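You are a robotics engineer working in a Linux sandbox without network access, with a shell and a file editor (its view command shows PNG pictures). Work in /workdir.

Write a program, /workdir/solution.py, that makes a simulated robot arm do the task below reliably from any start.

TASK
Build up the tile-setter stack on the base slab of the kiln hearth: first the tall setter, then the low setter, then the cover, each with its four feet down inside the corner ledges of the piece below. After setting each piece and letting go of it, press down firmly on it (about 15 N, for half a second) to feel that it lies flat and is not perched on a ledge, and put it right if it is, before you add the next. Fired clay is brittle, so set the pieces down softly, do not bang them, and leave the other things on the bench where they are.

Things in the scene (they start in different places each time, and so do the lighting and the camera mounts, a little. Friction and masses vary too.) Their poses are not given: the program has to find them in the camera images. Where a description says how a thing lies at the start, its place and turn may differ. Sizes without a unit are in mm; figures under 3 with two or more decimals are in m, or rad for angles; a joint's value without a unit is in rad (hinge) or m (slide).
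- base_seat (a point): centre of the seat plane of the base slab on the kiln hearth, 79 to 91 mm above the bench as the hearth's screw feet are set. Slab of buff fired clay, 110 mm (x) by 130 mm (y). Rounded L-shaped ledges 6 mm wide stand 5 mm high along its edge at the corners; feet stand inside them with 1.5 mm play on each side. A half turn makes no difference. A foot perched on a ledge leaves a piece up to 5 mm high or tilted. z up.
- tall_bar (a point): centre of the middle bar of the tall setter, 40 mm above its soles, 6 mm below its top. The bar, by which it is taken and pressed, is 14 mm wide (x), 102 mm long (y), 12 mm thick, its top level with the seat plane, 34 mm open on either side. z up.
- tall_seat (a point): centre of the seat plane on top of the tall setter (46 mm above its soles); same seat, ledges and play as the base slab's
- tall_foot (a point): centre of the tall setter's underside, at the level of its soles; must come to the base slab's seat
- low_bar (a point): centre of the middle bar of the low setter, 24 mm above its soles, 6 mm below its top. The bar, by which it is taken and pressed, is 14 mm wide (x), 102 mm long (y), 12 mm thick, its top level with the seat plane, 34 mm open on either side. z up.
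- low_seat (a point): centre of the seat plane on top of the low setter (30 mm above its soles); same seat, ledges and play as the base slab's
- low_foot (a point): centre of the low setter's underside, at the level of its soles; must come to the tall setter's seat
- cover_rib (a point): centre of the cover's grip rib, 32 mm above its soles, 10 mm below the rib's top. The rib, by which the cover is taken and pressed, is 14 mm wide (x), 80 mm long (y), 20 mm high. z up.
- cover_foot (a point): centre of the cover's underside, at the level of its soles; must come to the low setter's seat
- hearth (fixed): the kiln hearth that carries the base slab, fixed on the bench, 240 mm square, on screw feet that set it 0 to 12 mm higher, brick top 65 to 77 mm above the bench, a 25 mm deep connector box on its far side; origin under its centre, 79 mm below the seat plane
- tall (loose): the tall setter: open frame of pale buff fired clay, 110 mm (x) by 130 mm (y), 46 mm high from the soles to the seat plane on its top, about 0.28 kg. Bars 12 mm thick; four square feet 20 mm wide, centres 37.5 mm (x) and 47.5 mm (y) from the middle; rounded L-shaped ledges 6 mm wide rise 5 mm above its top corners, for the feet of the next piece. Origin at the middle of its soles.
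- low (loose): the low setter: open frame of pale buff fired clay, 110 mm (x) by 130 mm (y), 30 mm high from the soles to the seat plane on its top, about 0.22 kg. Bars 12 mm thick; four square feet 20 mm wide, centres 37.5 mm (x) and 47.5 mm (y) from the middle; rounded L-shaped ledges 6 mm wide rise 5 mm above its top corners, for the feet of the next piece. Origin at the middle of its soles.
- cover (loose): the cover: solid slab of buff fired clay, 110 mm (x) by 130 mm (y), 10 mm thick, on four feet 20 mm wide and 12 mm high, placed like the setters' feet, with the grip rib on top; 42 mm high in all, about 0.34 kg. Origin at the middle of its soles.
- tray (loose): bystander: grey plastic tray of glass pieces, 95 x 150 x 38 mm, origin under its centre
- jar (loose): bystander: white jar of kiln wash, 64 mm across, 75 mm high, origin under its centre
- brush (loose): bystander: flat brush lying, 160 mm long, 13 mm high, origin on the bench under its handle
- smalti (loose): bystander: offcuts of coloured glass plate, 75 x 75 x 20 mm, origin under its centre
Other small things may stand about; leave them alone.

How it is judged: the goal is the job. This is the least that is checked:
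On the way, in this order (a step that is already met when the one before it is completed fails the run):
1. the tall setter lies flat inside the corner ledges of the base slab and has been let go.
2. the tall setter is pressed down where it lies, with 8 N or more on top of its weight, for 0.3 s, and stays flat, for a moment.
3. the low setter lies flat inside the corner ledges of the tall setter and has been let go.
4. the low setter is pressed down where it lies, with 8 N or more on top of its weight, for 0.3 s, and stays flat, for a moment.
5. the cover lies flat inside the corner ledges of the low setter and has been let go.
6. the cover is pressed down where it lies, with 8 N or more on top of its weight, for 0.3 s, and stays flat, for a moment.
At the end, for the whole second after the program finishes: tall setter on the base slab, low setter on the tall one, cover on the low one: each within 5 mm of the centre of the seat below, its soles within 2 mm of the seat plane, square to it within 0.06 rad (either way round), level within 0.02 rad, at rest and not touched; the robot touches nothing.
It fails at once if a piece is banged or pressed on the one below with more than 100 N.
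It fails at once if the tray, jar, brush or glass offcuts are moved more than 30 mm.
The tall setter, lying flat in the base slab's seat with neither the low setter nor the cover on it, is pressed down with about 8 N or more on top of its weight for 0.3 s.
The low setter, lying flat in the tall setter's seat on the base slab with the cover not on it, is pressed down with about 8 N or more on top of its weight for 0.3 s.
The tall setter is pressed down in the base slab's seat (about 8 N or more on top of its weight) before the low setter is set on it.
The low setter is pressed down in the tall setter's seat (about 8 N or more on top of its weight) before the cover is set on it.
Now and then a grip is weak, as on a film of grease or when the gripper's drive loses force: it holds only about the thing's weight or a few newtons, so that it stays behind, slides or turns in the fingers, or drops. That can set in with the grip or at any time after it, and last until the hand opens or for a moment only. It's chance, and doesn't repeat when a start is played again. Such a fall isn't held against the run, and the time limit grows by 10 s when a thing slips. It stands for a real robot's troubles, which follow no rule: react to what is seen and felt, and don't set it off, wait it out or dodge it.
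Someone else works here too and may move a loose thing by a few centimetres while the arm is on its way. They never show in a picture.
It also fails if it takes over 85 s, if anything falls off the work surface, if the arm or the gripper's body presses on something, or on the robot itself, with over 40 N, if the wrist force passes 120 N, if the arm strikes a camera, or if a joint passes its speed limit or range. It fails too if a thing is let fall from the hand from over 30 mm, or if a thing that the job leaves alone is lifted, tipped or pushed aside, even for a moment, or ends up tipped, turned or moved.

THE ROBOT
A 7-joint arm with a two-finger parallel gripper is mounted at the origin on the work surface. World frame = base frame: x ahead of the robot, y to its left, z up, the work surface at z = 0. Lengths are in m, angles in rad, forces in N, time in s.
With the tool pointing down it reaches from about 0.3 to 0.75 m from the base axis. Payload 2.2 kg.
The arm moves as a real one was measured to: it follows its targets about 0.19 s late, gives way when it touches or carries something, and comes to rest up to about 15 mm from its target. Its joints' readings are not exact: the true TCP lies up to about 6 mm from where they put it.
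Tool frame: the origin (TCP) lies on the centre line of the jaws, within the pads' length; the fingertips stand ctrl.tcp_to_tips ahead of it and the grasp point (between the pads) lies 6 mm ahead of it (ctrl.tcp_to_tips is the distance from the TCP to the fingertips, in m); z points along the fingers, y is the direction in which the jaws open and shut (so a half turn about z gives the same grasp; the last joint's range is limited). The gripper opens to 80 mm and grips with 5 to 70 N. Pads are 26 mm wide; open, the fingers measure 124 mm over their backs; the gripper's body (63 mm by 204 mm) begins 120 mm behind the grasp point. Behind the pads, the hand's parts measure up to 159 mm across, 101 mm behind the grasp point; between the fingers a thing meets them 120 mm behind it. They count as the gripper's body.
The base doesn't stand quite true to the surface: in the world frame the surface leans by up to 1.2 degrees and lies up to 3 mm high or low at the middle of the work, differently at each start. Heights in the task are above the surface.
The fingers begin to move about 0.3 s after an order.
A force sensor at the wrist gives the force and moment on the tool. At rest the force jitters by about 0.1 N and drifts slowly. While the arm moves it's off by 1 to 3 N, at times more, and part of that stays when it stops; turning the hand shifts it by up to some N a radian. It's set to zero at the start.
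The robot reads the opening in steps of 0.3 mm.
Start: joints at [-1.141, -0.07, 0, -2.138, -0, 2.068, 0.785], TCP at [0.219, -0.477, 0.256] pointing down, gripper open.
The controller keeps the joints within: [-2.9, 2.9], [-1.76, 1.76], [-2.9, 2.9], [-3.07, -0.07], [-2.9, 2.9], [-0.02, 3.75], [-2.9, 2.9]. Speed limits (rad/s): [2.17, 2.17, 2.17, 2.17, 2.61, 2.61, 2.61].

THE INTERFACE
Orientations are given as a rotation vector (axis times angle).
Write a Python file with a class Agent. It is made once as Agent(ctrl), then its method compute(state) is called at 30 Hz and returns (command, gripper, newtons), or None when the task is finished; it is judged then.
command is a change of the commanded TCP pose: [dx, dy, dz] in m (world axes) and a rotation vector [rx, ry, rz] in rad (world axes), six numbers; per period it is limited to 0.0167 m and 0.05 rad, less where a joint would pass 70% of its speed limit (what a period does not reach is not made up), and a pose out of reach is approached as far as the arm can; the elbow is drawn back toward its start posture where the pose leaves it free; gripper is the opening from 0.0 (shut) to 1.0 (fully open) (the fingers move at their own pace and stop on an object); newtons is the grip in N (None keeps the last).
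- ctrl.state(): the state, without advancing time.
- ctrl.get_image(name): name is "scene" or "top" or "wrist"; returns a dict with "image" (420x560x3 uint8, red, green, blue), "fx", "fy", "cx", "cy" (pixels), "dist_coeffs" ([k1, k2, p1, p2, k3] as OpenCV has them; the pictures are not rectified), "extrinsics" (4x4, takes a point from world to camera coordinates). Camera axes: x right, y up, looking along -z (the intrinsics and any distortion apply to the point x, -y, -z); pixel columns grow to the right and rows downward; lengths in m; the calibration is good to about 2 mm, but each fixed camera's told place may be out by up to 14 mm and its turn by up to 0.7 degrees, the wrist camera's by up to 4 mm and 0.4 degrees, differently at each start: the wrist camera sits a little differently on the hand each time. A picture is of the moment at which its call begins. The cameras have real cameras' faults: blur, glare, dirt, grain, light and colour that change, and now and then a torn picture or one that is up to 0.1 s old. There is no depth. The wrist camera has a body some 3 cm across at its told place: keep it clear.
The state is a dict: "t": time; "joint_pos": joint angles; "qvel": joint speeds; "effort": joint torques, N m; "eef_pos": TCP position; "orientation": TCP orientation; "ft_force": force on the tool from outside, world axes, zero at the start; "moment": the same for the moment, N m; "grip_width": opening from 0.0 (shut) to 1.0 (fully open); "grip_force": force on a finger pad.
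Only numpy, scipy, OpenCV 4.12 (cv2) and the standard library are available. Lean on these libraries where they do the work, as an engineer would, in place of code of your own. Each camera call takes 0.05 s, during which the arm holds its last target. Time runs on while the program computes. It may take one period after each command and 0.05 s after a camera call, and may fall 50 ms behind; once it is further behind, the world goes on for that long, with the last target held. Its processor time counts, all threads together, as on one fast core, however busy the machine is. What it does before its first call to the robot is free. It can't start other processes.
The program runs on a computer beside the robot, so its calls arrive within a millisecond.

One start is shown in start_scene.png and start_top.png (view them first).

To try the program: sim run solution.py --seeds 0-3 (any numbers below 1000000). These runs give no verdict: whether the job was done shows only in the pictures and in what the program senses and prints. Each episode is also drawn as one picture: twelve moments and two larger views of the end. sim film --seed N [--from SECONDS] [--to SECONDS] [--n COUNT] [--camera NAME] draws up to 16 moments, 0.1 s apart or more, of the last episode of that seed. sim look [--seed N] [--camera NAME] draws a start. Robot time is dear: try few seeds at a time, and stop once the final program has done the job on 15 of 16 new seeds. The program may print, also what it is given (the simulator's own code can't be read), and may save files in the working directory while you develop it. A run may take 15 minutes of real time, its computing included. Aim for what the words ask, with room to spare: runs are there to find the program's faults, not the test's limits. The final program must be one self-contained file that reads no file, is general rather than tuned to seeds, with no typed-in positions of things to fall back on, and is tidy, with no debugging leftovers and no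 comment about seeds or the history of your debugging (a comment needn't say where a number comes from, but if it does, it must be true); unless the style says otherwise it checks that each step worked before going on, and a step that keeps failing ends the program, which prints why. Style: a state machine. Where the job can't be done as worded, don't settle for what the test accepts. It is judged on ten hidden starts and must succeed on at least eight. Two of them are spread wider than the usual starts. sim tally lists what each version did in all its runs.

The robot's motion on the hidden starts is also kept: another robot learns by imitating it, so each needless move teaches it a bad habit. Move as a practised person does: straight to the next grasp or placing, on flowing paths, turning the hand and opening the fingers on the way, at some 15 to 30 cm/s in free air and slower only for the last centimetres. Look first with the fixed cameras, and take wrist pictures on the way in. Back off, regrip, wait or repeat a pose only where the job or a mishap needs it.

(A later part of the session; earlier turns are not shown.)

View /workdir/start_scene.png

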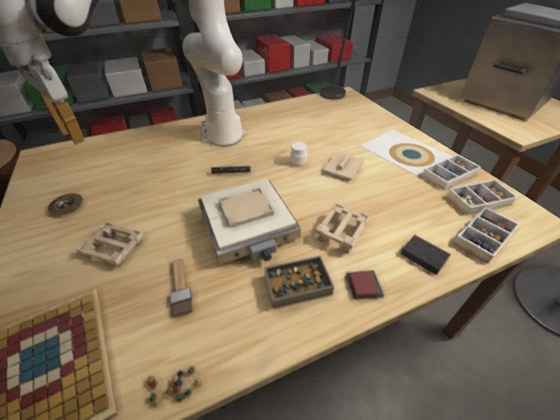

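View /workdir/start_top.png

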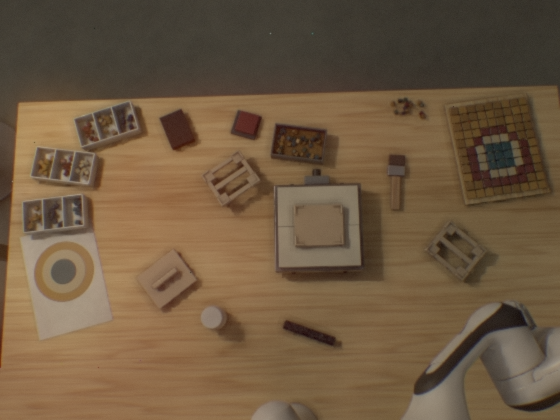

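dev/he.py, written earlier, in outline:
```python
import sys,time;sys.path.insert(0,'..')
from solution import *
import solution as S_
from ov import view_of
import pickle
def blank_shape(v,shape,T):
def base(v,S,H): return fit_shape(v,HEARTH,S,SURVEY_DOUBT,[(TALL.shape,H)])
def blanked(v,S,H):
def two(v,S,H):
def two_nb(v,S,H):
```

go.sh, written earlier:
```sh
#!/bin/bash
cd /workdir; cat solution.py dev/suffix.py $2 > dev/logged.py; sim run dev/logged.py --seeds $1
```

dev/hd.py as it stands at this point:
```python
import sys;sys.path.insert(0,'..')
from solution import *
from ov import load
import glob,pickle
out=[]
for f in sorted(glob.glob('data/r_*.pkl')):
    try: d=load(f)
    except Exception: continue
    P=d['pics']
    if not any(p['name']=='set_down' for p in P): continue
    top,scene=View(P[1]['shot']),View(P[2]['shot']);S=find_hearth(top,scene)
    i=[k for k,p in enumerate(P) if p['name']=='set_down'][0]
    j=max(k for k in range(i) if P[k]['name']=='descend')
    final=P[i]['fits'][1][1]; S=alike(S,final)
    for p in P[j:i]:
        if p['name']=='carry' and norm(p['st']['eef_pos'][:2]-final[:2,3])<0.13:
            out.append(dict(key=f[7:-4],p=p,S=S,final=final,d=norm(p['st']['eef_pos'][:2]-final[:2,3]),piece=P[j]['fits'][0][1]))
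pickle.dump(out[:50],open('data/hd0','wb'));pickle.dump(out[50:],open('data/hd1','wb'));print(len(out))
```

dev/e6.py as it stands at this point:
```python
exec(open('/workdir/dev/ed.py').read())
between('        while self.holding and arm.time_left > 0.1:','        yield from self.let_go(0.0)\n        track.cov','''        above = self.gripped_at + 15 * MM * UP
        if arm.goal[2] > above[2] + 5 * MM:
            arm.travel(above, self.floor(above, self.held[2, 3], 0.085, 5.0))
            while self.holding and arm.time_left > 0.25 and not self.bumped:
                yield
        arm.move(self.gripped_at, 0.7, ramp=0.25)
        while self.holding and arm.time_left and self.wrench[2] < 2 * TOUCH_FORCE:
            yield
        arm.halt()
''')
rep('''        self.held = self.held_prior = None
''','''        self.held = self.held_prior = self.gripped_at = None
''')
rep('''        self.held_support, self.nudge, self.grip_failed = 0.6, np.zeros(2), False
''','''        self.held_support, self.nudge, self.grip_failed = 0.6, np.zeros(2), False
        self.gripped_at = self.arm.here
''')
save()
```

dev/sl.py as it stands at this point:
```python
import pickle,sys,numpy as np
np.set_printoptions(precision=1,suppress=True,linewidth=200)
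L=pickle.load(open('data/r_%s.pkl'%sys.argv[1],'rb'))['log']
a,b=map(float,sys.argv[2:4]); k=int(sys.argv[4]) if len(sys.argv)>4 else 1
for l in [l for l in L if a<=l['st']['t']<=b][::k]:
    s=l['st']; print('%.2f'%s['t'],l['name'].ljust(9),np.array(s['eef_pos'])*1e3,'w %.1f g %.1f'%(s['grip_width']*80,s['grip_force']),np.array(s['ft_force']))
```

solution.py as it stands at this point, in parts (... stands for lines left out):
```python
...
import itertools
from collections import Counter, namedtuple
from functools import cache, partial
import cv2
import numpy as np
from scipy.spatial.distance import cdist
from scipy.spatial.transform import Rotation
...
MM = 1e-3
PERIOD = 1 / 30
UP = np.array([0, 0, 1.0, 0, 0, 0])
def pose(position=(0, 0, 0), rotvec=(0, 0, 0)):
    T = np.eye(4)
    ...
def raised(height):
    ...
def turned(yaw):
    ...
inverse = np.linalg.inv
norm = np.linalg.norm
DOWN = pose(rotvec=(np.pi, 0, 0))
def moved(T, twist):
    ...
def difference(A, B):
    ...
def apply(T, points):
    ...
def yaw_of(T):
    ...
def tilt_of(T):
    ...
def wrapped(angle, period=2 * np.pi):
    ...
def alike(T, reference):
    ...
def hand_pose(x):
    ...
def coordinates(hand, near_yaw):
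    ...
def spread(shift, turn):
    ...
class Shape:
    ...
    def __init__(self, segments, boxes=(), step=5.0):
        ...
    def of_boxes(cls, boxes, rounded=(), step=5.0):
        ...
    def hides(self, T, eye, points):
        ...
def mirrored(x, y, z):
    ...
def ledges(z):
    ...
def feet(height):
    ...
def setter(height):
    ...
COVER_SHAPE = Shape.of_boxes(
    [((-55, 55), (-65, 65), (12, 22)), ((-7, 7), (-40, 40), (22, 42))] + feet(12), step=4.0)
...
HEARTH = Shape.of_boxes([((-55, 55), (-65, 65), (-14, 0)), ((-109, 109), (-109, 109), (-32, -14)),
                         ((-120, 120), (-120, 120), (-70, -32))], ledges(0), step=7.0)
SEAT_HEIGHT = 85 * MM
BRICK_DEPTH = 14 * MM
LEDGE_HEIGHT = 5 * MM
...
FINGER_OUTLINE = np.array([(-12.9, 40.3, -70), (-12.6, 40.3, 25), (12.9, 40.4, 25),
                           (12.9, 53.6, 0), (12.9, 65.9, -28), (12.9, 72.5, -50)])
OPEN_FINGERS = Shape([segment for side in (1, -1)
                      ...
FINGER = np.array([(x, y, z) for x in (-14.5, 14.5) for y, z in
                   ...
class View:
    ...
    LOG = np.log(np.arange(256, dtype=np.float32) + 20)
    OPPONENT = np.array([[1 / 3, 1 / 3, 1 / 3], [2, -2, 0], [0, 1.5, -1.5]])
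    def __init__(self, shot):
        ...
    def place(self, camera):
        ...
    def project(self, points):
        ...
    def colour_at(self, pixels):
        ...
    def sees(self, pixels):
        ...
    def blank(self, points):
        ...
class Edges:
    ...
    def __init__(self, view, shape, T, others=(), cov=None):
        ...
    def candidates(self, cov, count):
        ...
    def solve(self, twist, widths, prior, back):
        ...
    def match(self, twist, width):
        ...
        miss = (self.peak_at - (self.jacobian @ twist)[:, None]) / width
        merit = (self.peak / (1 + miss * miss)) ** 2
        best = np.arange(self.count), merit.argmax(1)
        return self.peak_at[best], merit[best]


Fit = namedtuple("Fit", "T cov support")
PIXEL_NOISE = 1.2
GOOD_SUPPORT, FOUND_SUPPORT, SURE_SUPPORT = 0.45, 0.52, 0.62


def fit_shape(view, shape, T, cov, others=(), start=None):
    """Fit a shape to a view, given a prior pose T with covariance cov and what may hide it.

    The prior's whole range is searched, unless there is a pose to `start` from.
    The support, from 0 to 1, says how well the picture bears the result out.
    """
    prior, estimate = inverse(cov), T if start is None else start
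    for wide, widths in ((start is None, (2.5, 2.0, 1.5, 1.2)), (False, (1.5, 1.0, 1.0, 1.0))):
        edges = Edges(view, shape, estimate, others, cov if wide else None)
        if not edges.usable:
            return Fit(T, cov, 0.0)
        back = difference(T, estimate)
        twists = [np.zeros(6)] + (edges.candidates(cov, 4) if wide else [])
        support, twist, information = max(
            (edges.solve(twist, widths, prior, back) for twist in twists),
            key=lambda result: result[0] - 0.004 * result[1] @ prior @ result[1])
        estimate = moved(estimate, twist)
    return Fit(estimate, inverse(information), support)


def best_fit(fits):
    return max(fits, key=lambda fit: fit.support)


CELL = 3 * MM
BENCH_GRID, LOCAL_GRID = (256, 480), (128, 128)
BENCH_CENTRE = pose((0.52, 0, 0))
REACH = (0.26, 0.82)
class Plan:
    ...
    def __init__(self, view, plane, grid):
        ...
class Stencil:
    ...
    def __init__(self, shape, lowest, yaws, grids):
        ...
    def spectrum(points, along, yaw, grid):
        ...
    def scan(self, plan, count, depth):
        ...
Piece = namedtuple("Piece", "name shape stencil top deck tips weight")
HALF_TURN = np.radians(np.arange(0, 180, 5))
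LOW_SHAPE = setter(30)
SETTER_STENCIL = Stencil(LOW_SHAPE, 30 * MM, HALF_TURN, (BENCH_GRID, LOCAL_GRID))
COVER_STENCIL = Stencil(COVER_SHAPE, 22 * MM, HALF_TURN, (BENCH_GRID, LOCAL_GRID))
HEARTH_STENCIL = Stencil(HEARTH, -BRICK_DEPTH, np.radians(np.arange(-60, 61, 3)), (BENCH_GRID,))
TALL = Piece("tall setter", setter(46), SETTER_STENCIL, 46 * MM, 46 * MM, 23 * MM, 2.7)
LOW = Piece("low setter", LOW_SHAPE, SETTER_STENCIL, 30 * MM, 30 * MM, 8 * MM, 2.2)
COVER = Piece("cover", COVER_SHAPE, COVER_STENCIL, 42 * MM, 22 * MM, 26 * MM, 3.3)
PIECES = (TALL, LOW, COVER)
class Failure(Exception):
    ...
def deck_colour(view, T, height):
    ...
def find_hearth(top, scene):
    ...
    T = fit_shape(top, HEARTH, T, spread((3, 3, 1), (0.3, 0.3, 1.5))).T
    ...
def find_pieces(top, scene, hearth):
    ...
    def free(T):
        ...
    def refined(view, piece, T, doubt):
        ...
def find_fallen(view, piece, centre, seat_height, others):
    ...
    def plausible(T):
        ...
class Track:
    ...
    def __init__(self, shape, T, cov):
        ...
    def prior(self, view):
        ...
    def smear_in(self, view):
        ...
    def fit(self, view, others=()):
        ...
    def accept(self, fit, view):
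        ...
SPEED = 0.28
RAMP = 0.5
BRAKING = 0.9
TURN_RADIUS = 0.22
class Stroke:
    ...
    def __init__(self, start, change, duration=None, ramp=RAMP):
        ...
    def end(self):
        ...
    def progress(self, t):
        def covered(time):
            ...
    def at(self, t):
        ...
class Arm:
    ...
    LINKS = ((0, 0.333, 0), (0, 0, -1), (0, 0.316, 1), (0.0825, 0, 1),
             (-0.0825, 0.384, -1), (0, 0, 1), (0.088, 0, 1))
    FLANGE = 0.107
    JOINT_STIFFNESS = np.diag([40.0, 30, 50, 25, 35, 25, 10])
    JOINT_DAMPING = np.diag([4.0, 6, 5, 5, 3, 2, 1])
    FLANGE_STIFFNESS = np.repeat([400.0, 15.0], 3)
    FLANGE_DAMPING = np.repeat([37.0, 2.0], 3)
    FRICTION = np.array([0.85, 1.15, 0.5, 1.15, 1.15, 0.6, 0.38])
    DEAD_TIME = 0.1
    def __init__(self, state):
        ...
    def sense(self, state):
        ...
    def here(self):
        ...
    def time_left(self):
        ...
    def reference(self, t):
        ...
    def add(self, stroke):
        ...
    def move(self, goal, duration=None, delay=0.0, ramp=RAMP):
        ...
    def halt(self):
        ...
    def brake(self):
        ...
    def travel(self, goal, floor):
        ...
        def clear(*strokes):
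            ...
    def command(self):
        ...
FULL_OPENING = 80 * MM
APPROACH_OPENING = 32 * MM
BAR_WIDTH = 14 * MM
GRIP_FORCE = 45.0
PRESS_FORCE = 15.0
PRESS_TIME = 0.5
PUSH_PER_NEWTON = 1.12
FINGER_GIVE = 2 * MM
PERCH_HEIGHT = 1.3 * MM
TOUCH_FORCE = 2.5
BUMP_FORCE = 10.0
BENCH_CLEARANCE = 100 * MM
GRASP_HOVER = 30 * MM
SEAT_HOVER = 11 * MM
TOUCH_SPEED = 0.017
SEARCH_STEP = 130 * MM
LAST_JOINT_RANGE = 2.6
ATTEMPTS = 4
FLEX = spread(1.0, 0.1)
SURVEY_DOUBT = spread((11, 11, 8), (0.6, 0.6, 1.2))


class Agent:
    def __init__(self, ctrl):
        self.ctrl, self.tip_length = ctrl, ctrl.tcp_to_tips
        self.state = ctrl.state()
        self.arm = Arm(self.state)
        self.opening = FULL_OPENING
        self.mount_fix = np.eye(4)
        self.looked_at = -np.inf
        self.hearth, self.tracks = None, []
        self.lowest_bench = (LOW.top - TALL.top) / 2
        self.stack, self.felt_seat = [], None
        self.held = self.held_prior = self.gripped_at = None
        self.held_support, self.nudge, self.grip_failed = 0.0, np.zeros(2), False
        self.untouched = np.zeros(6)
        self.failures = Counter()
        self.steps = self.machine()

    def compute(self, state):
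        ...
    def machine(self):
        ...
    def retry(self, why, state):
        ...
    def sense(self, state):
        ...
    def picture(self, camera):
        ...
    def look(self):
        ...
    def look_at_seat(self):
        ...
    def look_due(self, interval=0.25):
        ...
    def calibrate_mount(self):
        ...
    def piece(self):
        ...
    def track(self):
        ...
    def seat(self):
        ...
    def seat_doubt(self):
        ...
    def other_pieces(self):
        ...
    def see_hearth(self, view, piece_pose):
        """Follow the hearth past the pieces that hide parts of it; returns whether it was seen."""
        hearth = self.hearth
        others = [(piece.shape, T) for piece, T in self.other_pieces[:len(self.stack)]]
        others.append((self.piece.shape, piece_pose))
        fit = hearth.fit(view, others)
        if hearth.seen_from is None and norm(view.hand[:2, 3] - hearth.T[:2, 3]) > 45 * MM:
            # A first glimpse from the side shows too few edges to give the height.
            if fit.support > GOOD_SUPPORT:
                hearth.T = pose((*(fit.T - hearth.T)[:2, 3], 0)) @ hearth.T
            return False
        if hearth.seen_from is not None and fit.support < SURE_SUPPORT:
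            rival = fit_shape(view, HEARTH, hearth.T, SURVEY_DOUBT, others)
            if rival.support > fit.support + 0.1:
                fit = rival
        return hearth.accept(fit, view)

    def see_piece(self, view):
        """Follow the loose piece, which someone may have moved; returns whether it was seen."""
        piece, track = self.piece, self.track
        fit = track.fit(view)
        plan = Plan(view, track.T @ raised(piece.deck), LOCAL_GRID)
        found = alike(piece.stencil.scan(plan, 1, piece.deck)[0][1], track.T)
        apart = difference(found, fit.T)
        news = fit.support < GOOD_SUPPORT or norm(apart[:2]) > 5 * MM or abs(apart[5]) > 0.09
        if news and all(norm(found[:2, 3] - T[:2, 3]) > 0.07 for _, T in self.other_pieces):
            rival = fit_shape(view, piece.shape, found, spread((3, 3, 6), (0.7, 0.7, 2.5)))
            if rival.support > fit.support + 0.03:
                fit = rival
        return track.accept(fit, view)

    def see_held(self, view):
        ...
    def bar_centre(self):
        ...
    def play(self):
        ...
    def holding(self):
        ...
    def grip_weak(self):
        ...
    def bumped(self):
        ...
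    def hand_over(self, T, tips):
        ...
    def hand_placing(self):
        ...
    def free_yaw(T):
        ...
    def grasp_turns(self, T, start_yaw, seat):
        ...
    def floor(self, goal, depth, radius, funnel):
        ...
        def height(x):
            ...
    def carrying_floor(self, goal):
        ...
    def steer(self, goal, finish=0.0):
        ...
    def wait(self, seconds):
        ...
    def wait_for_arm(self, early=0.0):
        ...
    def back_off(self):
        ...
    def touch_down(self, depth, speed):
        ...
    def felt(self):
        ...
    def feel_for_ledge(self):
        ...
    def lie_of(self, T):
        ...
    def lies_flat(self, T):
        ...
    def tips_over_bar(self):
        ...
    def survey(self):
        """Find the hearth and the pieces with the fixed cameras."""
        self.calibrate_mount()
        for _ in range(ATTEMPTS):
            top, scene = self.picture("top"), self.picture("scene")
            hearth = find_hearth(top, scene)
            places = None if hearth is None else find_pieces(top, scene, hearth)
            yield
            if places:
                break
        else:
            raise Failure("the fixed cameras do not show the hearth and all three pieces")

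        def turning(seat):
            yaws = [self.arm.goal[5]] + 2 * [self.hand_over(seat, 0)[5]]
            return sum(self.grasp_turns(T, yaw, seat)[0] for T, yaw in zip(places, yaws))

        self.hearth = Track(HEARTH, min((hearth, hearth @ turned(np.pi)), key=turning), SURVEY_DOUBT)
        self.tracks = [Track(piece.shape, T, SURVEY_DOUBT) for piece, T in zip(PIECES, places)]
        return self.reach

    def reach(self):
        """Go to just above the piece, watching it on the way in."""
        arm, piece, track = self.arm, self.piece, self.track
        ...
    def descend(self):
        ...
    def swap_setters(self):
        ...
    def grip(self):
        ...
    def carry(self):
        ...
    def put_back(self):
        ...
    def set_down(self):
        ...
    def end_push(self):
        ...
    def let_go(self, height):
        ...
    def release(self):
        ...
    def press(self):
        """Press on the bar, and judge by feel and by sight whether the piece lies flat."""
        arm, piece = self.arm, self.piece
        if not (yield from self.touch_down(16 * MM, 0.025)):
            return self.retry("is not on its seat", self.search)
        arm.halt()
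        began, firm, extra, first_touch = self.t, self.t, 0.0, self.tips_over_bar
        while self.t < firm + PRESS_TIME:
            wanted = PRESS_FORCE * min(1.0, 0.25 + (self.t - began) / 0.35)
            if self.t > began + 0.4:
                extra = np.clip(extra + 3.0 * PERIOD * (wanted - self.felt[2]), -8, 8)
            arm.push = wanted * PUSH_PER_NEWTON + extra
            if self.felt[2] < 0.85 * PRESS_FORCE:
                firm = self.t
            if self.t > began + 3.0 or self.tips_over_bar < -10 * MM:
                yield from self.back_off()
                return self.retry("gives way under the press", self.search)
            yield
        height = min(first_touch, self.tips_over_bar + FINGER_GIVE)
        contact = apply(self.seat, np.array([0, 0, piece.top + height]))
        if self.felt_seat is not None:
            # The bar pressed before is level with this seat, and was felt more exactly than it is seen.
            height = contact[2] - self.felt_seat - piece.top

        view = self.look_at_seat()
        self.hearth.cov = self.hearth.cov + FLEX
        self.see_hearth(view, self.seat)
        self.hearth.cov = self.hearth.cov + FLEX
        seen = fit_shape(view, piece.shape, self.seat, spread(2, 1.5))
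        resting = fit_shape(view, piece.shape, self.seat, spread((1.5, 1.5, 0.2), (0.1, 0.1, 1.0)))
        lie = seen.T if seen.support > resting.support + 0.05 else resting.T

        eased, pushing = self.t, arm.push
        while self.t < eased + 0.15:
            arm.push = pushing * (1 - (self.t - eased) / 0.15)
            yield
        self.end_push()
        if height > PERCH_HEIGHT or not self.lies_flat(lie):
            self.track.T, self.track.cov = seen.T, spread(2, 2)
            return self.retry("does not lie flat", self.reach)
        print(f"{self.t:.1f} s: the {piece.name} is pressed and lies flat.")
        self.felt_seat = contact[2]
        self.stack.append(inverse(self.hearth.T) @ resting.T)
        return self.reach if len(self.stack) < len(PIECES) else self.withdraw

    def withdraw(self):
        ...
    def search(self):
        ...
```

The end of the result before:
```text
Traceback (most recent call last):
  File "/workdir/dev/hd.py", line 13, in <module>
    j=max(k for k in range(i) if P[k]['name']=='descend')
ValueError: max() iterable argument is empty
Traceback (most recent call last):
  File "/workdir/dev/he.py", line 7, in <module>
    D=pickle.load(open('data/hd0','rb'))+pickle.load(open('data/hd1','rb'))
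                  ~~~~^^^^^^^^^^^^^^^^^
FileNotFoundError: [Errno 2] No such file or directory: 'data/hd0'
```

```bash
cd /workdir/dev; sed -i "s/P\[k\]\['name'\]=='descend'/P[k]['name'] in ('descend','reach')/" hd.py; export OMP_NUM_THREADS=1; python3 hd.py; python3 he.py
```

```text
85
base     44 ms | n188 ok 0.85 lat>8 0.03 sup 0.75/0.65 | n52 ok 0.65 lat>8 0.13 sup 0.71/0.65 | n68 ok 0.60 lat>8 0.22 sup 0.68/0.57 | n32 ok 0.38 lat>8 0.31 sup 0.64/0.53
blanked  53 ms | n188 ok 0.80 lat>8 0.02 sup 0.75/0.65 | n52 ok 0.67 lat>8 0.10 sup 0.71/0.68 | n68 ok 0.54 lat>8 0.25 sup 0.69/0.56 | n32 ok 0.38 lat>8 0.41 sup 0.65/0.53
two_nb   104 ms | n188 ok 0.95 lat>8 0.00 sup 0.77/0.66 | n52 ok 0.75 lat>8 0.04 sup 0.72/0.70 | n68 ok 0.71 lat>8 0.16 sup 0.68/0.57 | n32 ok 0.53 lat>8 0.25 sup 0.64/0.54
two      97 ms | n188 ok 0.97 lat>8 0.00 sup 0.76/0.68 | n52 ok 0.77 lat>8 0.08 sup 0.72/0.70 | n68 ok 0.62 lat>8 0.22 sup 0.70/0.57 | n32 ok 0.47 lat>8 0.38 sup 0.66/0.53
```

```bash
cd /workdir/dev; cat > he2.py <<'EOF'
from he import *
def fs(view, shape, T, cov, others, n, stages):
    prior, estimate = inverse(cov), T
    for c, k, widths in stages:
        edges = Edges(view, shape, estimate, others, c)
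        if not edges.usable: return Fit(T, cov, 0.0)
        back = difference(T, estimate)
        twists = [np.zeros(6)] + (edges.candidates(c, k) if c is not None else [])
        support, twist, information = max((edges.solve(t, widths, prior, back) for t in twists), key=lambda r: r[0] - 0.004 * (r[1]-back) @ prior @ (r[1]-back))
        estimate = moved(estimate, twist)
    return Fit(estimate, inverse(information), support)
W=(2.5,2,1.5,1.2);N=(1.5,1,1,1)
def c12(v,S,H): return fs(v,HEARTH,S,SURVEY_DOUBT,[(TALL.shape,H)],0,[(SURVEY_DOUBT,12,W),(None,0,N)])
def c30(v,S,H): return fs(v,HEARTH,S,SURVEY_DOUBT,[(TALL.shape,H)],0,[(SURVEY_DOUBT,30,W),(None,0,N)])
M=spread((4,4,7),(0.4,0.4,0.4))
def s2(v,S,H): return fs(v,HEARTH,S,SURVEY_DOUBT,[(TALL.shape,H)],0,[(SURVEY_DOUBT,4,W),(M,4,W),(None,0,N)])
def s2c8(v,S,H): return fs(v,HEARTH,S,SURVEY_DOUBT,[(TALL.shape,H)],0,[(SURVEY_DOUBT,8,W),(M,8,W),(None,0,N)])
F=spread((11,11,8),(0.15,0.15,0.9))
def flat(v,S,H): return fs(v,HEARTH,S,SURVEY_DOUBT,[(TALL.shape,H)],0,[(F,8,W),(None,0,N)])
M2=spread((4,4,7),(0.2,0.2,0.3))
def flat2(v,S,H): return fs(v,HEARTH,S,SURVEY_DOUBT,[(TALL.shape,H)],0,[(F,6,W),(M2,6,W),(None,0,N)])
for fn in (c12,c30,s2,s2c8,flat,flat2): run(fn)
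EOF
export OMP_NUM_THREADS=1; python3 he2.py
```

```text
c12      64 ms | n188 ok 0.84 lat>8 0.03 sup 0.75/0.65 | n52 ok 0.63 lat>8 0.15 sup 0.71/0.65 | n68 ok 0.60 lat>8 0.25 sup 0.68/0.56 | n32 ok 0.38 lat>8 0.31 sup 0.64/0.53
c30      108 ms | n188 ok 0.83 lat>8 0.03 sup 0.75/0.66 | n52 ok 0.63 lat>8 0.15 sup 0.71/0.65 | n68 ok 0.60 lat>8 0.25 sup 0.68/0.56 | n32 ok 0.38 lat>8 0.34 sup 0.64/0.52
s2       87 ms | n188 ok 0.98 lat>8 0.01 sup 0.76/0.65 | n52 ok 0.83 lat>8 0.04 sup 0.72/0.69 | n68 ok 0.74 lat>8 0.15 sup 0.68/0.56 | n32 ok 0.59 lat>8 0.22 sup 0.63/0.53
s2c8     84 ms | n188 ok 0.97 lat>8 0.00 sup 0.76/0.66 | n52 ok 0.83 lat>8 0.04 sup 0.72/0.69 | n68 ok 0.72 lat>8 0.13 sup 0.68/0.56 | n32 ok 0.56 lat>8 0.19 sup 0.63/0.54
flat     56 ms | n188 ok 0.84 lat>8 0.02 sup 0.74/0.67 | n52 ok 0.69 lat>8 0.10 sup 0.71/0.66 | n68 ok 0.65 lat>8 0.18 sup 0.68/0.56 | n32 ok 0.38 lat>8 0.38 sup 0.65/0.52
flat2    71 ms | n188 ok 0.99 lat>8 0.00 sup 0.76/0.65 | n52 ok 0.85 lat>8 0.06 sup 0.72/0.68 | n68 ok 0.69 lat>8 0.10 sup 0.69/0.57 | n32 ok 0.50 lat>8 0.28 sup 0.64/0.53
```

```bash
cd /workdir && cat > dev/e10.py <<'EOF'
exec(open('/workdir/dev/ed.py').read())
between('''    prior, estimate = inverse(cov), T if start is None else start''','''def best_fit''','''    prior, estimate = inverse(cov), T if start is None else start
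    ranges = [cov, None] if start is None else [None, None]
    while ranges:
        span = ranges.pop(0)
        edges = Edges(view, shape, estimate, others, span)
        if not edges.usable:
            return Fit(T, cov, 0.0)
        back = difference(T, estimate)
        twists = [np.zeros(6)] + ([] if span is None else edges.candidates(span, 5))
        widths = (2.5, 2.0, 1.5, 1.2) if ranges else (1.5, 1.0, 1.0, 1.0)
        support, twist, information = max(
            (edges.solve(twist, widths, prior, back) for twist in twists),
            key=lambda result: result[0] - 0.004 * (result[1] - back) @ prior @ (result[1] - back))
        estimate = moved(estimate, twist)
        if span is cov and norm(twist[:3]) > 6 * MM:
            # So long a step outruns the linear model of the edges: search again from here.
            ranges.insert(0, cov * SECOND_SEARCH)
    return Fit(estimate, inverse(information), support)


''')
rep('PIXEL_NOISE = 1.2\n','PIXEL_NOISE = 1.2\nSECOND_SEARCH = np.diag([0.15, 0.15, 0.7, 0.15, 0.15, 0.1])\n')
save()
EOF
cp solution.py dev/v5.py; python3 dev/e10.py; cd dev; cat > he3.py <<'EOF'
from he import *
run(base)
for v in ([0.3]*6,[0.15,0.15,0.7,0.1,0.1,0.06],[0.1,0.1,1,0.1,0.1,0.06]):
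    S_.SECOND_SEARCH=np.diag(v); run(base)
EOF
OMP_NUM_THREADS=1 python3 he3.py
```

```text
base     80 ms | n188 ok 0.96 lat>8 0.00 sup 0.76/0.68 | n52 ok 0.83 lat>8 0.04 sup 0.72/0.70 | n68 ok 0.75 lat>8 0.15 sup 0.68/0.57 | n32 ok 0.50 lat>8 0.22 sup 0.63/0.54
base     80 ms | n188 ok 0.94 lat>8 0.01 sup 0.76/0.68 | n52 ok 0.77 lat>8 0.06 sup 0.72/0.70 | n68 ok 0.75 lat>8 0.13 sup 0.67/0.58 | n32 ok 0.56 lat>8 0.19 sup 0.63/0.53
base     73 ms | n188 ok 0.97 lat>8 0.00 sup 0.76/0.69 | n52 ok 0.83 lat>8 0.04 sup 0.72/0.70 | n68 ok 0.75 lat>8 0.15 sup 0.67/0.56 | n32 ok 0.53 lat>8 0.22 sup 0.63/0.53
base     69 ms | n188 ok 0.96 lat>8 0.01 sup 0.76/0.68 | n52 ok 0.83 lat>8 0.06 sup 0.72/0.69 | n68 ok 0.71 lat>8 0.16 sup 0.68/0.57 | n32 ok 0.59 lat>8 0.19 sup 0.63/0.53
```

```bash
cd /workdir && cat > dev/e11.py <<'EOF'
exec(open('/workdir/dev/ed.py').read())
rep('SECOND_SEARCH = np.diag([0.15, 0.15, 0.7, 0.15, 0.15, 0.1])','SECOND_SEARCH = np.diag([0.15, 0.15, 0.7, 0.1, 0.1, 0.1])')
between('''        fit = hearth.fit(view, others)
''','''    def see_piece''','''        afresh = partial(fit_shape, view, HEARTH, self.hearth_anchor, SURVEY_DOUBT, others)
        if hearth.seen_from is None:
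            fit = afresh()
            if norm(view.hand[:2, 3] - hearth.T[:2, 3]) < 45 * MM:
                return hearth.accept(fit._replace(cov=fit.cov + FIRST_SIGHT_DOUBT), view)
            # A glimpse from the side shows too few edges for more than steering by.
            if fit.support > SURE_SUPPORT:
                hearth.T = pose((*(fit.T - hearth.T)[:2, 3], 0)) @ hearth.T
            return False
        fit = hearth.fit(view, others)
        if fit.support < (SURE_SUPPORT if self.stack else 0.74):
            rival = afresh()
            if rival.support > fit.support + (0.1 if self.stack else 0.04):
                fit = rival
        return hearth.accept(fit, view)

''')
rep('''SURVEY_DOUBT = spread((11, 11, 8), (0.6, 0.6, 1.2))
''','''SURVEY_DOUBT = spread((11, 11, 8), (0.6, 0.6, 1.2))
FIRST_SIGHT_DOUBT = spread((2, 2, 3), 0.2)
''')
rep("self.hearth, self.tracks = None, []","self.hearth, self.hearth_anchor, self.tracks = None, None, []")
rep('''        self.hearth = Track(HEARTH, min((hearth, hearth @ turned(np.pi)), key=turning), SURVEY_DOUBT)
''','''        self.hearth_anchor = min((hearth, hearth @ turned(np.pi)), key=turning)
        self.hearth = Track(HEARTH, self.hearth_anchor, SURVEY_DOUBT)
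''')
rep("self.felt_seat = contact[2]","self.felt_seat, self.hearth_anchor = contact[2], self.hearth.T")
rep('''"""Follow the hearth past the pieces that hide parts of it; returns whether it was seen."""''',
'''"""Follow the hearth past the pieces that hide parts of it; returns whether it was seen.

        A doubtful fit is weighed against a fresh search from the last trusted pose, the anchor.
        """''')
save()
EOF
python3 dev/e11.py; dev/go.sh 120,18,19,20
```

```text
seed 120: ran (32.69 s, 0.57 s of it while the program computed)
  peaks (forces smoothed over 0.04 s; joint_speed as a share of its limit): {'wrist_N': 15.77, 'joint_speed': 0.39}
  printed:
    11.7 s: the tall setter is pressed and lies flat.
    20.8 s: the low setter is pressed and lies flat.
    30.6 s: the cover is pressed and lies flat.
    log 18727
seed 18: ran (34.15 s, 0.45 s of it while the program computed)
  peaks (forces smoothed over 0.04 s; joint_speed as a share of its limit): {'wrist_N': 15.7, 'joint_speed': 0.58}; upsets: ['tall was moved 35 mm at 3.5 s']
  printed:
    12.8 s: the tall setter is pressed and lies flat.
    22.4 s: the low setter is pressed and lies flat.
    32.1 s: the cover is pressed and lies flat.
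    log 2507
seed 19: ran (34.1 s, 0.48 s of it while the program computed)
  peaks (forces smoothed over 0.04 s; joint_speed as a share of its limit): {'wrist_N': 16.01, 'joint_speed': 0.46}
  printed:
    11.0 s: the tall setter is pressed and lies flat.
    14.2 s: the low setter is slipping; trying again.
    22.4 s: the low setter is pressed and lies flat.
    32.0 s: the cover is pressed and lies flat.
    log 6998
seed 20: ran (32.22 s, 0.35 s of it while the program computed)
  peaks (forces smoothed over 0.04 s; joint_speed as a share of its limit): {'wrist_N': 15.58, 'joint_speed': 0.56}; upsets: ['tall was moved 26 mm at 2.8 s']
  printed:
    11.6 s: the tall setter is pressed and lies flat.
    20.4 s: the low setter is pressed and lies flat.
    30.1 s: the cover is pressed and lies flat.
    log 64957
seed 18 drawn, picture: /workdir/pics/film_75_18.png
seed 19 drawn, picture: /workdir/pics/film_75_19.png
seed 20 drawn, picture: /workdir/pics/film_75_20.png
seed 120 drawn, picture: /workdir/pics/film_75_120.png
4 run
```

```bash
cd /workdir/dev; for k in 18727 2507 6998 64957; do echo $k; grep -E "hearth|LIE|piece" data/r_$k.txt | awk '$1<12' | cut -c1-150; grep -E "LIE set" data/r_$k.txt | tail -2 | cut -c1-150; done; python3 sl.py 6998 13.8 16.6 3
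cat > sp.py <<'EOF'
import pickle,sys,numpy as np,cv2
im=np.full((260*len(sys.argv[1:]),1700,3),255,np.uint8)
for r,k in enumerate(sys.argv[1:]):
    L=pickle.load(open('data/r_%s.pkl'%k,'rb'))['log']
    t=np.array([l['st']['t'] for l in L]);P=np.array([l['st']['eef_pos'] for l in L]);v=np.linalg.norm(np.gradient(P,t,axis=0),axis=1)
    y0=260*r+240
    for s in (0,.15,.3): cv2.line(im,(0,int(y0-s*550)),(1700,int(y0-s*550)),(200,200,200))
    for y,c in((v*550,(0,0,200)),(P[:,2]*550,(200,100,0)),(np.array([l['st']['ft_force'][2] for l in L])*4,(0,150,0))):
        cv2.polylines(im,[np.c_[t*48,y0-y].astype(np.int32)],False,c,1,cv2.LINE_AA)
    for i in range(1,len(L)):
        if L[i]['name']!=L[i-1]['name']: cv2.putText(im,L[i]['name'][:4],(int(t[i]*48),y0-215),0,.4,(0,0,0))
cv2.imwrite('o.png',im)
EOF
python3 sp.py 18727 2507 6998 64957
```

View /workdir/dev/o.png

```text
18727
3.12   piece True 0.55 [ 0.45 18.84 -2.67 -0.03 -0.09  0.04] v [ 12.85 289.15 -92.91] z -2.8 tilt [-0.08  0.05]
3.40   piece True 0.58 [ 0.45  0.23  0.69 -0.22  0.13 -0.06] v [  48.61  274.88 -106.44] z -2.1 tilt [0.05 0.27]
3.62   piece True 0.62 [ 0.38 -0.62  0.57 -0.06 -0.03 -0.  ] v [  28.88  112.95 -111.33] z -1.6 tilt [0.02 0.33]
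3.83   piece True 0.67 [ 0.15 -0.14  0.31 -0.01 -0.09 -0.06] v [  -0.33   28.38 -105.27] z -1.3 tilt [-0.08  0.34]
4.05   piece True 0.64 [ 0.08  0.06 -0.17 -0.03  0.01  0.  ] v [ 16.87  -9.78 -91.45] z -1.4 tilt [-0.06  0.37]
6.85   hearth False 0.64 [ 1.49 15.02  0.    0.    0.    0.  ] v [ 138.72 -291.41    5.15] tilt [-0.09  0.08]
7.10   hearth True 0.56 [-0.75  0.3  -1.9  -0.31  0.38  0.01] v [  92.96 -158.46  -33.67] tilt [0.29 0.39]
7.35   hearth True 0.66 [ 0.32 -1.17  0.13 -0.11  0.2  -0.06] v [ 14.24  30.25 -60.78] tilt [0.49 0.5 ]
7.60   hearth True 0.62 [ 0.02  0.2   0.1  -0.19 -0.01  0.04] v [  3.42   8.38 -55.97] tilt [0.48 0.69]
8.82   hearth True 0.76 [ 0.09  0.28  0.   -0.12  0.02  0.01] v [-0.08 -1.75 -0.8 ] tilt [0.5  0.81]
8.82   LIE set_down [-1.16  0.09 -0.56 -0.14  0.22  0.01] sup 0.76 tips -23.79 F [-1.25 -0.44  1.56 -0.12  0.21  0.  ]
11.54   hearth True 0.73 [-0.7  -0.12 -0.7  -0.07  0.03  0.01] v [1.38 0.39 1.06] tilt [0.53 0.88]
11.71   LIE press [-0.9   0.22  0.05  0.01  0.01  0.47] sup 0.61 tips -0.01 F [-0.57 -0.15 13.04 -0.08  0.19  0.  ]
17.88   LIE set_down [-0.81  0.89 -0.92  0.09  0.04 -0.01] sup 0.65 tips -23.91 F [-0.51  0.27  1.39  0.17  0.12  0.  ]
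27.71   LIE set_down [-0.88  0.73 -1.7   0.08  0.19  0.07] sup 0.73 tips -19.01 F [-0.27 -0.05  0.56  0.14  0.04  0.03]
2507
3.70   piece True 0.54 [29.21  7.89  8.13  0.1  -0.66 -0.27] v [147.64 250.36 -97.4 ] z 8.0 tilt [-0.66 -0.11]
3.98   piece True 0.46 [ 0.2   0.68 -0.65 -0.09 -0.    0.05] v [151.53 244.24 -66.14] z 7.4 tilt [-0.66 -0.02]
4.20   piece True 0.60 [ 0.   -0.66  0.67 -0.04 -0.03 -0.01] v [116.89 111.28 -99.81] z 8.0 tilt [-0.7   0.02]
4.42   piece True 0.62 [-0.23  0.07  0.25  0.03 -0.02  0.01] v [ 44.08  11.8  -69.81] z 8.3 tilt [-0.72 -0.01]
4.63   piece True 0.61 [ 0.38 -0.21  0.68 -0.03 -0.07  0.  ] v [ 11.87   7.33 -76.21] z 9.0 tilt [-0.79  0.02]
7.57   hearth False 0.61 [0. 0. 0. 0. 0. 0.] v [ -79.61 -221.51   -6.62] tilt [-0.14  0.05]
7.82   hearth True 0.60 [ 2.35 -2.3   1.86 -0.1   0.26  0.34] v [ -54.95 -173.92  -25.47] tilt [0.12 0.14]
8.07   hearth True 0.74 [-2.62 -8.32  1.01  0.1  -1.08 -0.04] v [ -9.28 -12.64 -47.29] tilt [-0.96  0.04]
8.31   hearth True 0.77 [-0.2  -0.35 -0.08  0.02 -0.2  -0.04] v [ -0.95   2.85 -27.56] tilt [-1.16  0.02]
8.56   hearth True 0.77 [-0.05  0.27 -0.06  0.02 -0.08  0.04] v [-10.48 -22.29 -34.51] tilt [-1.25  0.01]
8.81   hearth True 0.78 [-0.08 -0.04 -0.05  0.02 -0.06 -0.01] v [ 2.04 -0.57  7.35] tilt [-1.31 -0.02]
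9.89   hearth True 0.79 [-0.02  0.01 -0.17  0.   -0.03 -0.01] v [ 0.29 -1.01  0.47] tilt [-1.34 -0.02]
9.89   LIE set_down [ 0.77 -0.25  0.15  0.04 -0.08  0.01] sup 0.79 tips -24.76 F [-0.05 -0.16 -0.21 -0.24  0.16 -0.01]
19.48   LIE set_down [ 0.53  0.33  0.26  0.17 -0.09  0.03] sup 0.75 tips -23.02 F [ 0.08 -0.6   0.42 -0.14  0.23  0.02]
29.13   LIE set_down [ 0.57 -0.46 -0.43 -0.14 -0.06 -0.01] sup 0.75 tips -18.05 F [-0.1  -0.24 -0.74 -0.13  0.23  0.  ]
6998
2.12   piece True 0.58 [-13.18 -17.1   -2.68   0.23  -0.3   -0.29] v [ 70.54 109.88 -72.27] z -2.8 tilt [-0.31 -0.23]
2.38   piece True 0.63 [ 0.32 -0.32  0.78  0.09 -0.09 -0.08] v [ 25.23  37.22 -25.07] z -2.0 tilt [-0.4  -0.31]
2.67   piece True 0.58 [ 0.34  0.22 -0.38  0.07 -0.05 -0.03] v [ 66.31  91.03 -74.99] z -2.4 tilt [-0.45 -0.39]
2.95   piece True 0.64 [ 0.44 -0.24 -0.22  0.03 -0.08  0.12] v [ 48.7   68.24 -80.3 ] z -2.6 tilt [-0.53 -0.42]
3.17   piece True 0.61 [ 0.22 -0.   -0.02 -0.05  0.01 -0.01] v [ 45.56  60.07 -86.63] z -2.6 tilt [-0.53 -0.37]
3.38   piece True 0.58 [ 0.06 -0.31 -0.47 -0.09 -0.01  0.12] v [   0.05   24.78 -117.04] z -3.1 tilt [-0.53 -0.28]
3.60   piece True 0.64 [-0.07 -0.03 -0.06 -0.04 -0.01 -0.01] v [ 13.93  -6.85 -75.88] z -3.2 tilt [-0.54 -0.24]
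6.33   hearth False 0.64 [ -8.54 -16.85   0.     0.     0.     0.  ] v [157.72 208.98  -3.97] tilt [-0.11 -0.03]
6.58   hearth True 0.74 [ 0.41 -1.18 -0.71  0.59  0.15 -0.2 ] v [ 28.89  62.59 -63.8 ] tilt [ 0.04 -0.61]
6.82   hearth True 0.73 [-0.24  0.04  0.53 -0.11  0.03 -0.06] v [ -4.7  -55.54 -14.94] tilt [ 0.07 -0.5 ]
7.07   hearth True 0.74 [-0.01  0.07  0.39  0.09 -0.07  0.09] v [-10.06 -10.82 -56.65] tilt [ 0.01 -0.59]
8.12   hearth True 0.74 [ 0.04 -0.08 -0.14  0.07 -0.03  0.03] v [-0.89 -0.87 -1.22] tilt [-0.02 -0.66]
8.12   LIE set_down [ 0.9  -0.36  0.48 -0.21 -0.19 -0.06] sup 0.69 tips -24.71 F [-1.97  0.14  0.73 -0.17  0.4   0.01]
10.83   hearth True 0.76 [-0.44  0.11  0.48 -0.08 -0.05  0.09] v [-0.59 -0.06 -1.43] tilt [-0.07 -0.58]
11.00   LIE press [ 0.79 -0.35 -0.04 -0.   -0.01 -0.27] sup 0.66 tips -1.40 F [-1.01  0.34 12.83 -0.02  0.3  -0.  ]
19.40   LIE set_down [ 0.14  0.11  0.86 -0.06 -0.18  0.04] sup 0.77 tips -20.79 F [-0.47  0.34 -0.22 -0.16  0.1   0.  ]
29.12   LIE set_down [ 0.86 -0.29  0.18  0.01 -0.28  0.01] sup 0.77 tips -17.55 F [-1.51  0.09  1.47 -0.09  0.38  0.02]
64957
3.12   piece True 0.52 [-15.53  27.36  -1.38  -0.56  -0.29  -0.13] v [ 90.17 271.22 -96.27] z -1.3 tilt [-0.32  0.56]
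3.41   piece True 0.47 [ 0.26  0.44 -1.51 -0.05 -0.07  0.17] v [  83.89  277.34 -101.69] z -2.8 tilt [-0.39  0.61]
3.62   piece True 0.61 [ 0.73 -0.64  1.28 -0.14  0.07  0.02] v [  -0.61  136.88 -122.12] z -1.6 tilt [-0.32  0.76]
3.84   piece True 0.67 [ 0.13  0.14 -0.17 -0.05 -0.08 -0.02] v [-16.47  46.81 -92.8 ] z -1.7 tilt [-0.41  0.8 ]
4.06   piece True 0.67 [-0.04  0.17 -0.2  -0.02 -0.03 -0.01] v [  6.21   1.75 -89.48] z -1.9 tilt [-0.43  0.82]
6.79   hearth False 0.67 [0. 0. 0. 0. 0. 0.] v [  76.44 -199.58   14.1 ] tilt [-0.18  0.11]
7.04   hearth True 0.65 [ 4.38 12.    0.6  -1.13 -0.22 -0.06] v [  46.11 -206.59  -44.48] tilt [-0.4   1.23]
7.29   hearth True 0.76 [-0.49 -0.26 -0.03 -0.09 -0.28  0.11] v [ 12.51  13.64 -58.12] tilt [-0.69  1.32]
7.54   hearth True 0.78 [ 0.19  0.17 -0.85 -0.03 -0.17 -0.02] v [ 13.9   32.57 -42.78] tilt [-0.86  1.35]
8.62   hearth True 0.78 [ 0.09  0.   -0.12  0.1  -0.06 -0.  ] v [-1.35 -1.78 -1.29] tilt [-0.92  1.26]
8.62   LIE set_down [ 0.88  0.54  0.32  0.07 -0.06  0.06] sup 0.78 tips -25.44 F [-0.68 -0.84  1.46 -0.18  0.31 -0.02]
11.41   hearth True 0.79 [-0.75 -0.28  0.01  0.07  0.05  0.02] v [-1.44 -1.78 -1.54] tilt [-0.87  1.18]
11.57   LIE press [ 1.32  0.58 -0.03 -0.   -0.   -0.04] sup 0.69 tips -1.91 F [-0.42 -1.03 13.5  -0.2   0.12 -0.03]
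17.48   LIE set_down [ 0.61  0.09  1.06  0.06 -0.03 -0.15] sup 0.76 tips -22.28 F [-0.47 -1.06  0.63 -0.04  0.2   0.01]
27.23   LIE set_down [ 0.38  0.19 -0.8   0.05 -0.1  -0.04] sup 0.77 tips -18.01 F [-0.53 -1.08 -0.8  -0.    0.24  0.01]
13.82 grip      [633.9 262.7  39.9] w 22.9 g 0.0 [-0.4  0.1 -0.4]
13.92 grip      [634.1 262.2  40. ] w 13.0 g 5.3 [ 0.7 -0.2 -0.9]
14.02 carry     [634.2 262.2  40. ] w 11.4 g 45.0 [-0.8  0.4 -0.3]
14.12 carry     [634.1 262.4  40. ] w 10.2 g 38.3 [-0.1 -0.1 -0.9]
14.22 put_back  [634.2 262.6  40.5] w 10.8 g 26.8 [-0.4 -0.  -3. ]
14.32 put_back  [634.6 263.7  42.7] w 10.8 g 26.7 [-0.   0.3 -1.8]
14.42 put_back  [635.3 263.3  43.8] w 10.8 g 26.7 [-0.3 -0.  -2.2]
14.52 put_back  [635.4 263.2  43.9] w 10.8 g 26.7 [-0.3 -0.  -2.6]
14.62 put_back  [635.3 263.3  43.8] w 10.8 g 26.7 [ 0.  0. -1.]
14.72 put_back  [635.2 263.2  43.7] w 10.8 g 26.7 [-0.1  0.2  0.3]
14.82 put_back  [635.2 263.2  43.6] w 10.8 g 26.7 [0.3 0.3 1.4]
14.92 put_back  [635.1 263.2  43.6] w 10.8 g 26.7 [0.6 0.4 2. ]
15.02 put_back  [635.1 263.2  43.5] w 10.8 g 26.7 [0.9 0.8 1.8]
15.12 put_back  [635.2 263.2  43.6] w 10.8 g 26.7 [ 0.4  0.3 -0.3]
15.22 put_back  [635.2 263.2  43.6] w 10.8 g 26.7 [0.3 0.2 0. ]
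15.32 put_back  [635.2 263.2  43.6] w 14.3 g 0.0 [ 0.1 -0.1 -0.2]
15.47 descend   [635.2 263.   43.6] w 24.8 g 0.0 [-0.2 -0.1 -0.4]
15.57 descend   [635.2 262.9  43.5] w 25.8 g 0.0 [-0.1  0.  -0.3]
15.67 descend   [635.2 262.9  43.4] w 26.1 g 0.0 [-0.1  0.1 -0.1]
15.77 descend   [635.  262.9  43.1] w 26.1 g 0.0 [ 0.4 -0.2 -0.3]
15.87 grip      [634.5 263.   42.2] w 26.1 g 0.0 [-0.2  0.2 -0.2]
15.97 grip      [634.2 262.8  41.3] w 26.1 g 0.0 [-0.1 -0.3 -0.5]
16.07 grip      [634.1 262.7  40.9] w 26.1 g 0.0 [-0.1  0.3 -0.7]
16.17 grip      [634.1 262.6  40.9] w 22.6 g 0.0 [-0.1  0.1 -0.4]
16.27 grip      [634.4 262.6  40.9] w 13.7 g 1.2 [-0.7  0.6  0.8]
16.37 grip      [634.4 262.7  40.9] w 9.5 g 45.0 [-0.4 -0.2  0.6]
16.47 carry     [634.4 262.7  40.9] w 9.5 g 45.0 [-0.3 -0.1  1. ]
16.57 carry     [634.5 262.7  41. ] w 9.5 g 45.0 [-0.6 -0.1 -0.9]
```

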